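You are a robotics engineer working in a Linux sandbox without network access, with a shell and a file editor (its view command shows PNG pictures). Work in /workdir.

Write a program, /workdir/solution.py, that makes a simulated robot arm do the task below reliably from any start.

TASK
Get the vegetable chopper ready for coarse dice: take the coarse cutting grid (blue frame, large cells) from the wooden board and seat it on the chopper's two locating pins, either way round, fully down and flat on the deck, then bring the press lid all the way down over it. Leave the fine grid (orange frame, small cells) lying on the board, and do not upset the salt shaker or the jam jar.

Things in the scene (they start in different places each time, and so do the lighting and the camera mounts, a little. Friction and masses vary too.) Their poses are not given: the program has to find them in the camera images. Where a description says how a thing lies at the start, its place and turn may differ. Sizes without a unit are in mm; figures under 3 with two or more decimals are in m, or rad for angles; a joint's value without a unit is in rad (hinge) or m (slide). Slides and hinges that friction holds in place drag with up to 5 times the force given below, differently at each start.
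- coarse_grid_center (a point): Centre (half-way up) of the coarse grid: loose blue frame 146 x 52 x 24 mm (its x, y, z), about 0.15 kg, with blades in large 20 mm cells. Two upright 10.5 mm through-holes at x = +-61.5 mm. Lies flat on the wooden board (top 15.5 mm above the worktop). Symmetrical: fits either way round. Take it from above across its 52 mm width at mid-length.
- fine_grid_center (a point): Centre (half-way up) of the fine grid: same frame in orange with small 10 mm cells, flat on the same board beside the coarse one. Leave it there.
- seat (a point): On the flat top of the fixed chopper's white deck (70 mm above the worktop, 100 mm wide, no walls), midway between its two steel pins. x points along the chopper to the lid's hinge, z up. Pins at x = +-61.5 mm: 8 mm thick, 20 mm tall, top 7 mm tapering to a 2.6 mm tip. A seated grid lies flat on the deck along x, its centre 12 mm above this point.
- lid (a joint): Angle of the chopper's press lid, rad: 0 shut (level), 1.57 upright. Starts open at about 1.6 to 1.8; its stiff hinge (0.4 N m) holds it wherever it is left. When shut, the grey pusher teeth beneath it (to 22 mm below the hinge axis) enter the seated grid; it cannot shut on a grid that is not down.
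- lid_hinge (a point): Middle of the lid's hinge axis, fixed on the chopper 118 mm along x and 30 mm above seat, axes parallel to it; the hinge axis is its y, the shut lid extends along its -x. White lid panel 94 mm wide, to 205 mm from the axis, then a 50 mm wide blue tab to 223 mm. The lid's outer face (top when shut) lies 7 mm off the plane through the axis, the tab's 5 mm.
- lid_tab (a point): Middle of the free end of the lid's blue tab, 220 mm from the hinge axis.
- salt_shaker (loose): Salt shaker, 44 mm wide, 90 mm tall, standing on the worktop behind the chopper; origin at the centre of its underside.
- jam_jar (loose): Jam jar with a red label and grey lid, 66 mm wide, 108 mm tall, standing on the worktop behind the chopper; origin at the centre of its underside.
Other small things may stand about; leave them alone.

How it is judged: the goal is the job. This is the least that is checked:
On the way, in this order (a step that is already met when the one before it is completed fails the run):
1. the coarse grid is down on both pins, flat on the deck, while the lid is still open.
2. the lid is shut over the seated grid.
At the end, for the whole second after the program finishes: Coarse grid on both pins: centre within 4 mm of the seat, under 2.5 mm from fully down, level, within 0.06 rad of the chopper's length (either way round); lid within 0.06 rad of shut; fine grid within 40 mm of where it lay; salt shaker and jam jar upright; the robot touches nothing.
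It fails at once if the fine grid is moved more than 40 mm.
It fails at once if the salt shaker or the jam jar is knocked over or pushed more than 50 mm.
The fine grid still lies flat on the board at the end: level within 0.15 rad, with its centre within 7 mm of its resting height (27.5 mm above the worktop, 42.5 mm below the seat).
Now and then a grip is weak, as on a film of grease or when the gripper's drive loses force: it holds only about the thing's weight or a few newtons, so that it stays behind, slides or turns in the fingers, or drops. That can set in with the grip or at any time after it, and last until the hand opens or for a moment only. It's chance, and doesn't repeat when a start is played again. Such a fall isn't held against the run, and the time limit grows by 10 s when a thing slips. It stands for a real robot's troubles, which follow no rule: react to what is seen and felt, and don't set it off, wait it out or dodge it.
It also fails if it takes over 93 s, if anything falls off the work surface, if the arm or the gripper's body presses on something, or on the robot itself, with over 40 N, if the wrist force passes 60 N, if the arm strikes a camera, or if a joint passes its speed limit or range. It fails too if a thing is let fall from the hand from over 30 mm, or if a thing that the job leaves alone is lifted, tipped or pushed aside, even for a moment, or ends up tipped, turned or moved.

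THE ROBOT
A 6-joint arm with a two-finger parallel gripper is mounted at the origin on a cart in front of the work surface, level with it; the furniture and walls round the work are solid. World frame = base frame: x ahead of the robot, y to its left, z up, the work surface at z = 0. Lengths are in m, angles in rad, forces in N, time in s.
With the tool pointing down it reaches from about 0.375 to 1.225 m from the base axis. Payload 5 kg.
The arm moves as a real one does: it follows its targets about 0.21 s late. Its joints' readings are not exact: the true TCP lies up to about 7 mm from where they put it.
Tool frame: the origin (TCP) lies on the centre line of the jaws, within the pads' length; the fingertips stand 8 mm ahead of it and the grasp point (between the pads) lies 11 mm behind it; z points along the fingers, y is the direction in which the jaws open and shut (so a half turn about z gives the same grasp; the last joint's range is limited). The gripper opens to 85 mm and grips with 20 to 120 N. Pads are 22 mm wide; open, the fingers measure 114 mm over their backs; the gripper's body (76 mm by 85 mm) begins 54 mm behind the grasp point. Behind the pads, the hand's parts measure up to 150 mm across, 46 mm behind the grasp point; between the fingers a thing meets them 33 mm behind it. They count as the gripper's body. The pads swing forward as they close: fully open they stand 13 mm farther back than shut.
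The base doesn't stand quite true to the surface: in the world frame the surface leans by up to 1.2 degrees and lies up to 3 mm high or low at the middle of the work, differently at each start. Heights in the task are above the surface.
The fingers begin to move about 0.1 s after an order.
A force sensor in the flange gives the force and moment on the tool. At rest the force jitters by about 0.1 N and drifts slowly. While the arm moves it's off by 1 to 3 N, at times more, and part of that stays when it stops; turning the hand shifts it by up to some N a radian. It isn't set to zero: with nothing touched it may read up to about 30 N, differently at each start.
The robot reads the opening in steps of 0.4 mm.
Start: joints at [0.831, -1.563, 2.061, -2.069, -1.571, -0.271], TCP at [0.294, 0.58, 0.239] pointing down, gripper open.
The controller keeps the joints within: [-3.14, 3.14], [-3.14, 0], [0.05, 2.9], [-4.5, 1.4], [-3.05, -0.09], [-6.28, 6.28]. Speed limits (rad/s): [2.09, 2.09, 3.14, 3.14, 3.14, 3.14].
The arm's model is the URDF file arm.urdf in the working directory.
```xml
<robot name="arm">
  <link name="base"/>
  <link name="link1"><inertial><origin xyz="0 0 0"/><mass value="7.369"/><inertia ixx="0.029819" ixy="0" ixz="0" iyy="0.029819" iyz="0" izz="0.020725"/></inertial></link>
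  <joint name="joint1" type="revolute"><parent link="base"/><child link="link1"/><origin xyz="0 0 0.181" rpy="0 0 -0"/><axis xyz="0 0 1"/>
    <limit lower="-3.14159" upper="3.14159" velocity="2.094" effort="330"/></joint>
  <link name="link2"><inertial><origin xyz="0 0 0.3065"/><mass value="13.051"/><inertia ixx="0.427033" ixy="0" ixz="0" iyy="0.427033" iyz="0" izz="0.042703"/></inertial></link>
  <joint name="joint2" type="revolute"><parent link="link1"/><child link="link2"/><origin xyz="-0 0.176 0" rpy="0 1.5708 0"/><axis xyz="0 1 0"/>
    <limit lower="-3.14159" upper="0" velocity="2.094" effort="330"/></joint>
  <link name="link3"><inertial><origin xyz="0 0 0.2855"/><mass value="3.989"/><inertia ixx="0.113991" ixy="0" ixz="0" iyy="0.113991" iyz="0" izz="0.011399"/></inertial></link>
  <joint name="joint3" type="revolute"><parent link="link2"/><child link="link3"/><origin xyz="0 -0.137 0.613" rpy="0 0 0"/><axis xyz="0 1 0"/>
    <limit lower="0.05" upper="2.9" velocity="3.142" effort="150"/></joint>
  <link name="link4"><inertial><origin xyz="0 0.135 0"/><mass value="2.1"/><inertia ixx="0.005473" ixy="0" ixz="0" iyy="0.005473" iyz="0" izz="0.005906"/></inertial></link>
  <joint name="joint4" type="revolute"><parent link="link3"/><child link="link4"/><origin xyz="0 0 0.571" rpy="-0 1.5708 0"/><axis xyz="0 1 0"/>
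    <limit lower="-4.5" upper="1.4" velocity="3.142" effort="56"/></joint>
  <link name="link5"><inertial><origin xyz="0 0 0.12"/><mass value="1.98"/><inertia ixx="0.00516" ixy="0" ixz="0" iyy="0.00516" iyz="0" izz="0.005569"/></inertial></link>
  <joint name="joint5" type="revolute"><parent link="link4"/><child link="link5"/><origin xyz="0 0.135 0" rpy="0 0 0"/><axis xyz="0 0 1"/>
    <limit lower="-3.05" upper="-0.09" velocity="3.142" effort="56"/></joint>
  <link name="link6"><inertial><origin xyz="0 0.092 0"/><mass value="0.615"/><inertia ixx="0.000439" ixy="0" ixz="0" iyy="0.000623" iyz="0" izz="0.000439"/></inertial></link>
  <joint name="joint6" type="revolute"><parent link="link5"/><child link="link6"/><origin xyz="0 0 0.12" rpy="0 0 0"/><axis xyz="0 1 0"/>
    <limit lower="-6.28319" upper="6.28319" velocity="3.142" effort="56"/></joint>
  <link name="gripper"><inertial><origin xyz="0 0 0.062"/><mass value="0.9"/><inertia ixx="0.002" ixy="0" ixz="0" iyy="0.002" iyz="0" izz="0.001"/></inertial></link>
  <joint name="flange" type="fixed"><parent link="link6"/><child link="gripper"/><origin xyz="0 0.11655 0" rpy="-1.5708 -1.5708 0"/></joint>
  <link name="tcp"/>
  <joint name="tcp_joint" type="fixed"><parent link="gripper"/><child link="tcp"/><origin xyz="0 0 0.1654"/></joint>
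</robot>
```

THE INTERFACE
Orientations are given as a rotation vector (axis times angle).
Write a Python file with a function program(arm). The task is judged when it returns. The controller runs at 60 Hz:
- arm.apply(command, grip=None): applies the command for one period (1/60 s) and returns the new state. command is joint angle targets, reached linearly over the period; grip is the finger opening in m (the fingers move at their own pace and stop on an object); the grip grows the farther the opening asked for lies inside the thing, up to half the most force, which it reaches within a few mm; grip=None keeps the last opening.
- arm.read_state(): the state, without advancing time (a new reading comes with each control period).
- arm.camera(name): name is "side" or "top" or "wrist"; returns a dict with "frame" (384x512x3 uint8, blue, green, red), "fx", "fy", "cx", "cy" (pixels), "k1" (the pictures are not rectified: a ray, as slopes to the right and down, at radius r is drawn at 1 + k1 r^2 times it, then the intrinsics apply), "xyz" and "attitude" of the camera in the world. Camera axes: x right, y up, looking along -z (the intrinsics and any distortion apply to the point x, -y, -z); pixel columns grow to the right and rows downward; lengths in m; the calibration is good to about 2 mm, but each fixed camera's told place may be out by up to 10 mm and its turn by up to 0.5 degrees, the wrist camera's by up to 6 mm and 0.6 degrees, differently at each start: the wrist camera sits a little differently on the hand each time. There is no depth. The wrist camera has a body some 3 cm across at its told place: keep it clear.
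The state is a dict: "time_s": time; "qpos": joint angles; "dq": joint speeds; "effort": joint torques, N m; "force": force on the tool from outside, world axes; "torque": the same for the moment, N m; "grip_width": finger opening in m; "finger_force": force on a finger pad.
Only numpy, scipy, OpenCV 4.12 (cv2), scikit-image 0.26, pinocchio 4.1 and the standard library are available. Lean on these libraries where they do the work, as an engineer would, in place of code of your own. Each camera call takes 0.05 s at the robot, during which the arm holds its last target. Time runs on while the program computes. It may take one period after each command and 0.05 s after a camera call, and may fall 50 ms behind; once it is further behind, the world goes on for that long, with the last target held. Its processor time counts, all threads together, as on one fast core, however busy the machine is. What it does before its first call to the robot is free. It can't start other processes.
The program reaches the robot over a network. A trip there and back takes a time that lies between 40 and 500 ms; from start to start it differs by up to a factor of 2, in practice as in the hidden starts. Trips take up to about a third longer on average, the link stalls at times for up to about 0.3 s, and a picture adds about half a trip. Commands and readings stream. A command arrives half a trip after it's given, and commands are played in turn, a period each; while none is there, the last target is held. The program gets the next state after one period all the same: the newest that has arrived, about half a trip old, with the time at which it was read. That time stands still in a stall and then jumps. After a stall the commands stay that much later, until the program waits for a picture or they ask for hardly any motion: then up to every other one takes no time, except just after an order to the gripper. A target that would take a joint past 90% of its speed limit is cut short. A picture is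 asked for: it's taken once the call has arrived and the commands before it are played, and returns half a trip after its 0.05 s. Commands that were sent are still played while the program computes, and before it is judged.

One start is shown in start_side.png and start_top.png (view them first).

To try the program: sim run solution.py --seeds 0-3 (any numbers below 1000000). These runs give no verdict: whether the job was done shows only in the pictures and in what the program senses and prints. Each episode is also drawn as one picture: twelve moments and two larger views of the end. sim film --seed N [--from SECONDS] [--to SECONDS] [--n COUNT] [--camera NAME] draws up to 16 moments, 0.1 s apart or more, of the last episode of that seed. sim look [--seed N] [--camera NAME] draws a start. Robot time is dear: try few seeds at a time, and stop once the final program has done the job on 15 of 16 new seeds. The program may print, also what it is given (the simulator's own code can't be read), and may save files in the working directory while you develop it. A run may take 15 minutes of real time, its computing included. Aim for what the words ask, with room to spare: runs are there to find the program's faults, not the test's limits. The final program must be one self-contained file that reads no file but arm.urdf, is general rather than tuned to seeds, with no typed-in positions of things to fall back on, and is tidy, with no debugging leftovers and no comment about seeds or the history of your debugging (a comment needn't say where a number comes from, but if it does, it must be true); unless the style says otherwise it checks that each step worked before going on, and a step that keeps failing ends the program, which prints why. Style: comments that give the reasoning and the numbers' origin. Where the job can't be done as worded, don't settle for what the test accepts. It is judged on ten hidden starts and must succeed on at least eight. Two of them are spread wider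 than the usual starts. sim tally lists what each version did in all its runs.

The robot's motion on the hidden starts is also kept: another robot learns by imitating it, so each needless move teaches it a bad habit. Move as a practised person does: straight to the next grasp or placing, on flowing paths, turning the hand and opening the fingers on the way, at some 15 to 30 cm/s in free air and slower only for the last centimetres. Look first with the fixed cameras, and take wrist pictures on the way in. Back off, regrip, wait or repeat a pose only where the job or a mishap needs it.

View /workdir/start_side.png

View /workdir/start_top.png

```bash
cd /workdir; ls -la; sim --help; sim run --help; sim look --help; sim film --help; nproc; free -g
```

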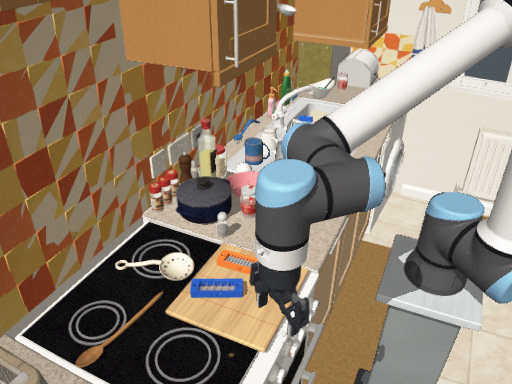

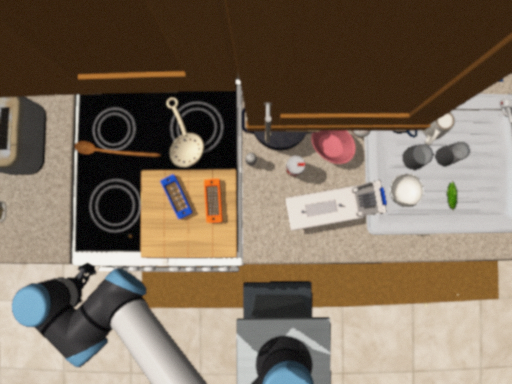

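```text
total 664
drwxr-xr-x  3 agent agent   4096 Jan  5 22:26 .
drwxr-xr-x 23 root  root    4096 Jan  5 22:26 ..
-rw-r--r--  1 agent agent   2861 Jan  1  1970 arm.urdf
drwxr-xr-x  2 agent agent   4096 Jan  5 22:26 pics
-rw-r--r--  1 agent agent 348741 Jan  1  1970 start_side.png
-rw-r--r--  1 agent agent 310239 Jan  1  1970 start_top.png
usage: sim [-h] {run,look,film,tally} ...

positional arguments:
  {run,look,film,tally}

options:
  -h, --help            show this help message and exit
usage: sim run [-h] [--seeds SEEDS] [--film] program

positional arguments:
  program

options:
  -h, --help     show this help message and exit
  --seeds SEEDS
  --film
usage: sim look [-h] [--seed SEED] [--camera CAMERA]

options:
  -h, --help       show this help message and exit
  --seed SEED
  --camera CAMERA
usage: sim film [-h] [--seed SEED] [--from START] [--to STOP] [--n N]
                [--camera CAMERA]

options:
  -h, --help       show this help message and exit
  --seed SEED
  --from START
  --to STOP
  --n N
  --camera CAMERA
4
               total        used        free      shared  buff/cache   available
Mem:               7           0           6           0           0           7
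Swap:              0           0           0
```

```bash
cd /workdir; for s in 0 1 2 3 4 5 6 7; do sim look --seed $s; done; sim look --seed 0 --camera wrist; ls -la pics; python3 -c "import matplotlib; print('mpl')"; python3 -c "import mujoco"; python3 --version
```

```text
picture: /workdir/pics/look_1.png
picture: /workdir/pics/look_2.png
picture: /workdir/pics/look_3.png
picture: /workdir/pics/look_4.png
picture: /workdir/pics/look_5.png
picture: /workdir/pics/look_6.png
picture: /workdir/pics/look_7.png
picture: /workdir/pics/look_8.png
picture: /workdir/pics/look_9.png
total 3072
drwxr-xr-x 2 agent agent   4096 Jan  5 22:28 .
drwxr-xr-x 3 agent agent   4096 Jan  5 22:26 ..
-rw-r--r-- 1 agent agent 345262 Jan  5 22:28 look_1.png
-rw-r--r-- 1 agent agent 345998 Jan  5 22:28 look_2.png
-rw-r--r-- 1 agent agent 351425 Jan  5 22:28 look_3.png
-rw-r--r-- 1 agent agent 349761 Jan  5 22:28 look_4.png
-rw-r--r-- 1 agent agent 342967 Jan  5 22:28 look_5.png
-rw-r--r-- 1 agent agent 355170 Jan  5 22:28 look_6.png
-rw-r--r-- 1 agent agent 353126 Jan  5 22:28 look_7.png
-rw-r--r-- 1 agent agent 349823 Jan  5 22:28 look_8.png
-rw-r--r-- 1 agent agent 326211 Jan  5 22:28 look_9.png
Python 3.13.15
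Traceback (most recent call last):
  File "<string>", line 1, in <module>
    import matplotlib; print('mpl')
    ^^^^^^^^^^^^^^^^^
ModuleNotFoundError: No module named 'matplotlib'
```

```bash
cd /workdir; for s in 0 1 2 3 4 5 6 7; do sim look --seed $s --camera top; done; python3 -c "
import cv2,numpy as np
def m(ids,o):
    im=[cv2.imread(f'pics/look_{i}.png') for i in ids]
    print(im[0].shape)
    while len(im)%3: im.append(im[0]*0)
    cv2.imwrite(o,np.vstack([np.hstack(im[i:i+3]) for i in range(0,len(im),3)]))
m(range(1,10),'/tmp/a.png');m(range(10,18),'/tmp/b.png')"
```

View /tmp/a.png

View /tmp/b.png

```text
picture: /workdir/pics/look_10.png
picture: /workdir/pics/look_11.png
picture: /workdir/pics/look_12.png
picture: /workdir/pics/look_13.png
picture: /workdir/pics/look_14.png
picture: /workdir/pics/look_15.png
picture: /workdir/pics/look_16.png
picture: /workdir/pics/look_17.png
(384, 512, 3)
(384, 512, 3)
```

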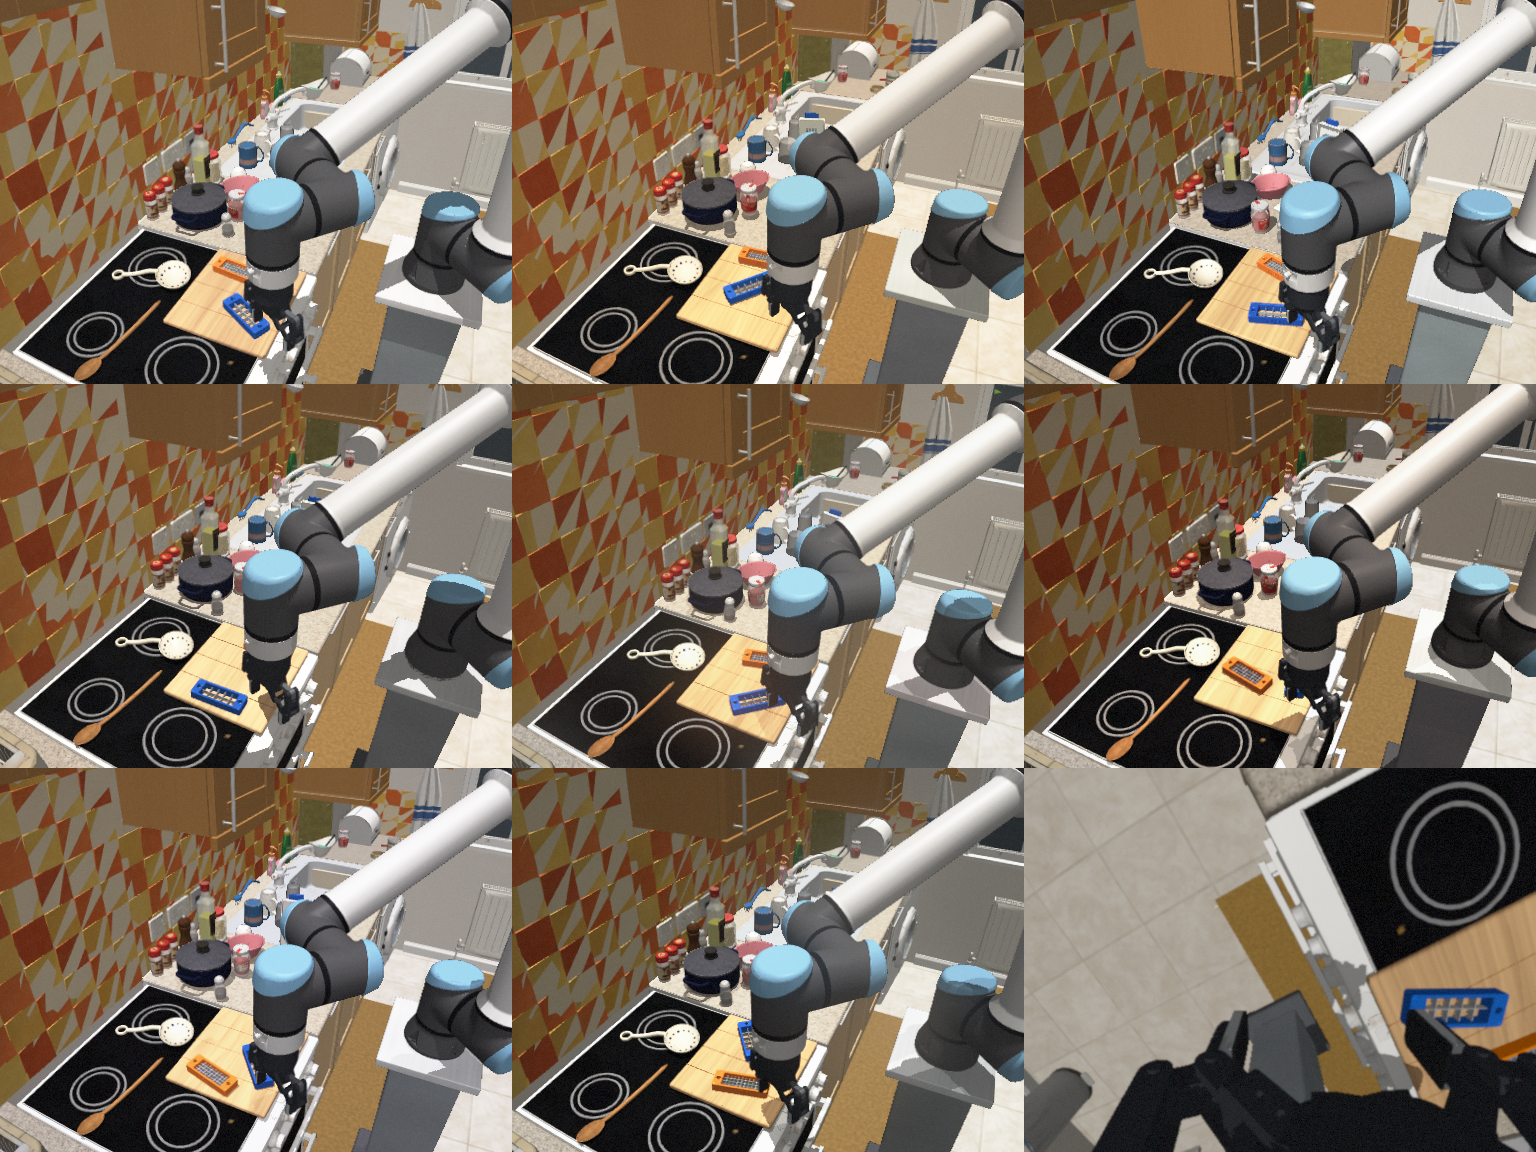

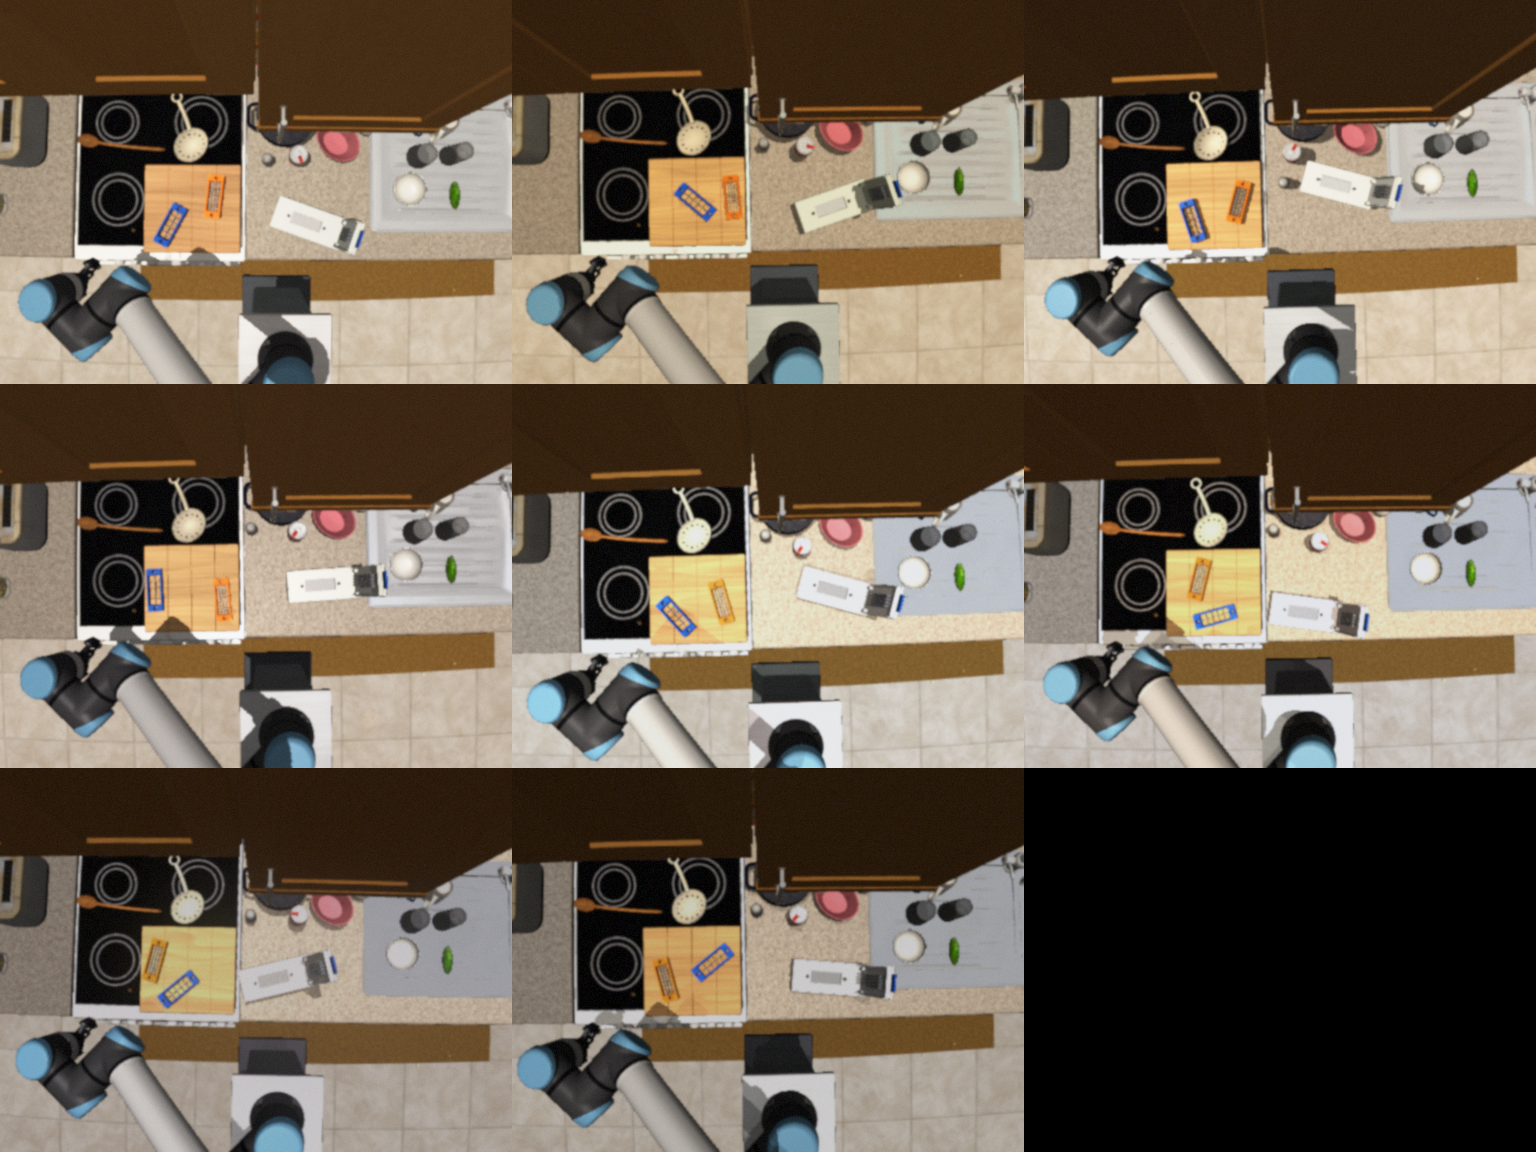

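```bash
cd /workdir; mkdir -p dev data; cat > dev/p0.py <<'E'
import numpy as np, pickle, time, os
def program(arm):
    s=arm.read_state(); print(s, os.getcwd())
    d={'s':s}
    for n in ['top','side','wrist']:
        c=arm.camera(n); d[n]=c
        print(n,{k:v for k,v in c.items() if k!='frame'}, arm.read_state()['time_s'])
    print([round(arm.apply(s['qpos'])['time_s'],3) for i in range(30)])
    pickle.dump(d,open('data/p0_%d.pkl'%(d['top']['frame'].sum()%100000),'wb'))
E
time sim run dev/p0.py --seeds 0; ls data pics
```

```text
seed 0: ran (3.97 s)
  peaks (forces smoothed over 0.04 s; joint_speed as a share of its limit): {'wrist_N': 0.03, 'joint_speed': 0.0}
  printed:
    {'time_s': 0.0, 'qpos': array([ 0.83097276, -1.56331504,  2.06125224, -2.06878961, -1.5708009 ,
           -0.27107104]), 'dq': array([ 1.19306681e-03, -1.04847791e-03, -3.48569518e-03, -1.09333573e-03,
           -3.32082917e-03,  3.35591568e-05]), 'effort': array([-8.16699960e-02, -4.27499951e+01, -4.13158990e+01, -4.10706054e+00,
           -2.75402110e-02,  1.57252134e-03]), 'force': array([  5.37001657,  10.31052261, -17.26944548]), 'torque': array([ 0.23829782, -0.30154854, -0.10539297]), 'finger_force': 0.0, 'grip_width': 0.08529300000000001} /workdir
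    top {'fx': 440.6028430298374, 'fy': 440.6028430298374, 'cx': 259.58500841300554, 'cy': 190.84700749750644, 'k1': -0.10549401798079337, 'xyz': array([0.50568141, 0.075317  , 1.51403974]), 'attitude': array([ 0.04470793, -0.02905439, -1.57085718])} 0.4417
    side {'fx': 429.1506737842507, 'fy': 429.1506737842507, 'cx': 261.548487245889, 'cy': 190.70908040269052, 'k1': -0.11386977109565342, 'xyz': array([0.09236458, 1.07970179, 0.91926994]), 'attitude': array([ 0.29154488, -1.31825868, -2.44094213])} 1.1333
    wrist {'fx': 266.2235001272918, 'fy': 266.2235001272918, 'cx': 259.3368882728728, 'cy': 193.1886238274458, 'k1': -0.06055123758951898, 'xyz': array([0.3058351 , 0.65041127, 0.37327518]), 'attitude': array([-0.26885593,  0.06406938, -0.46590407])} 1.7917
    [1.808, 1.825, 1.842, 1.858, 1.875, 1.883, 1.883, 1.892, 1.908, 1.925, 1.942, 1.958, 1.992, 2.008, 2.025, 2.05, 2.067, 2.083, 2.1, 2.108, 2.125, 2.142, 2.158, 2.175, 2.2, 2.217, 2.233, 2.25, 2.25, 2.25]
seed 0 drawn, picture: /workdir/pics/film_1_0.png
1 run
data:
p0_38683.pkl

pics:
film_1_0.png
look_1.png
look_10.png
look_11.png
look_12.png
look_13.png
look_14.png
look_15.png
look_16.png
look_17.png
look_2.png
look_3.png
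look_4.png
look_5.png
look_6.png
look_7.png
look_8.png
look_9.png

real	0m9.413s
user	0m0.027s
sys	0m0.004s
```

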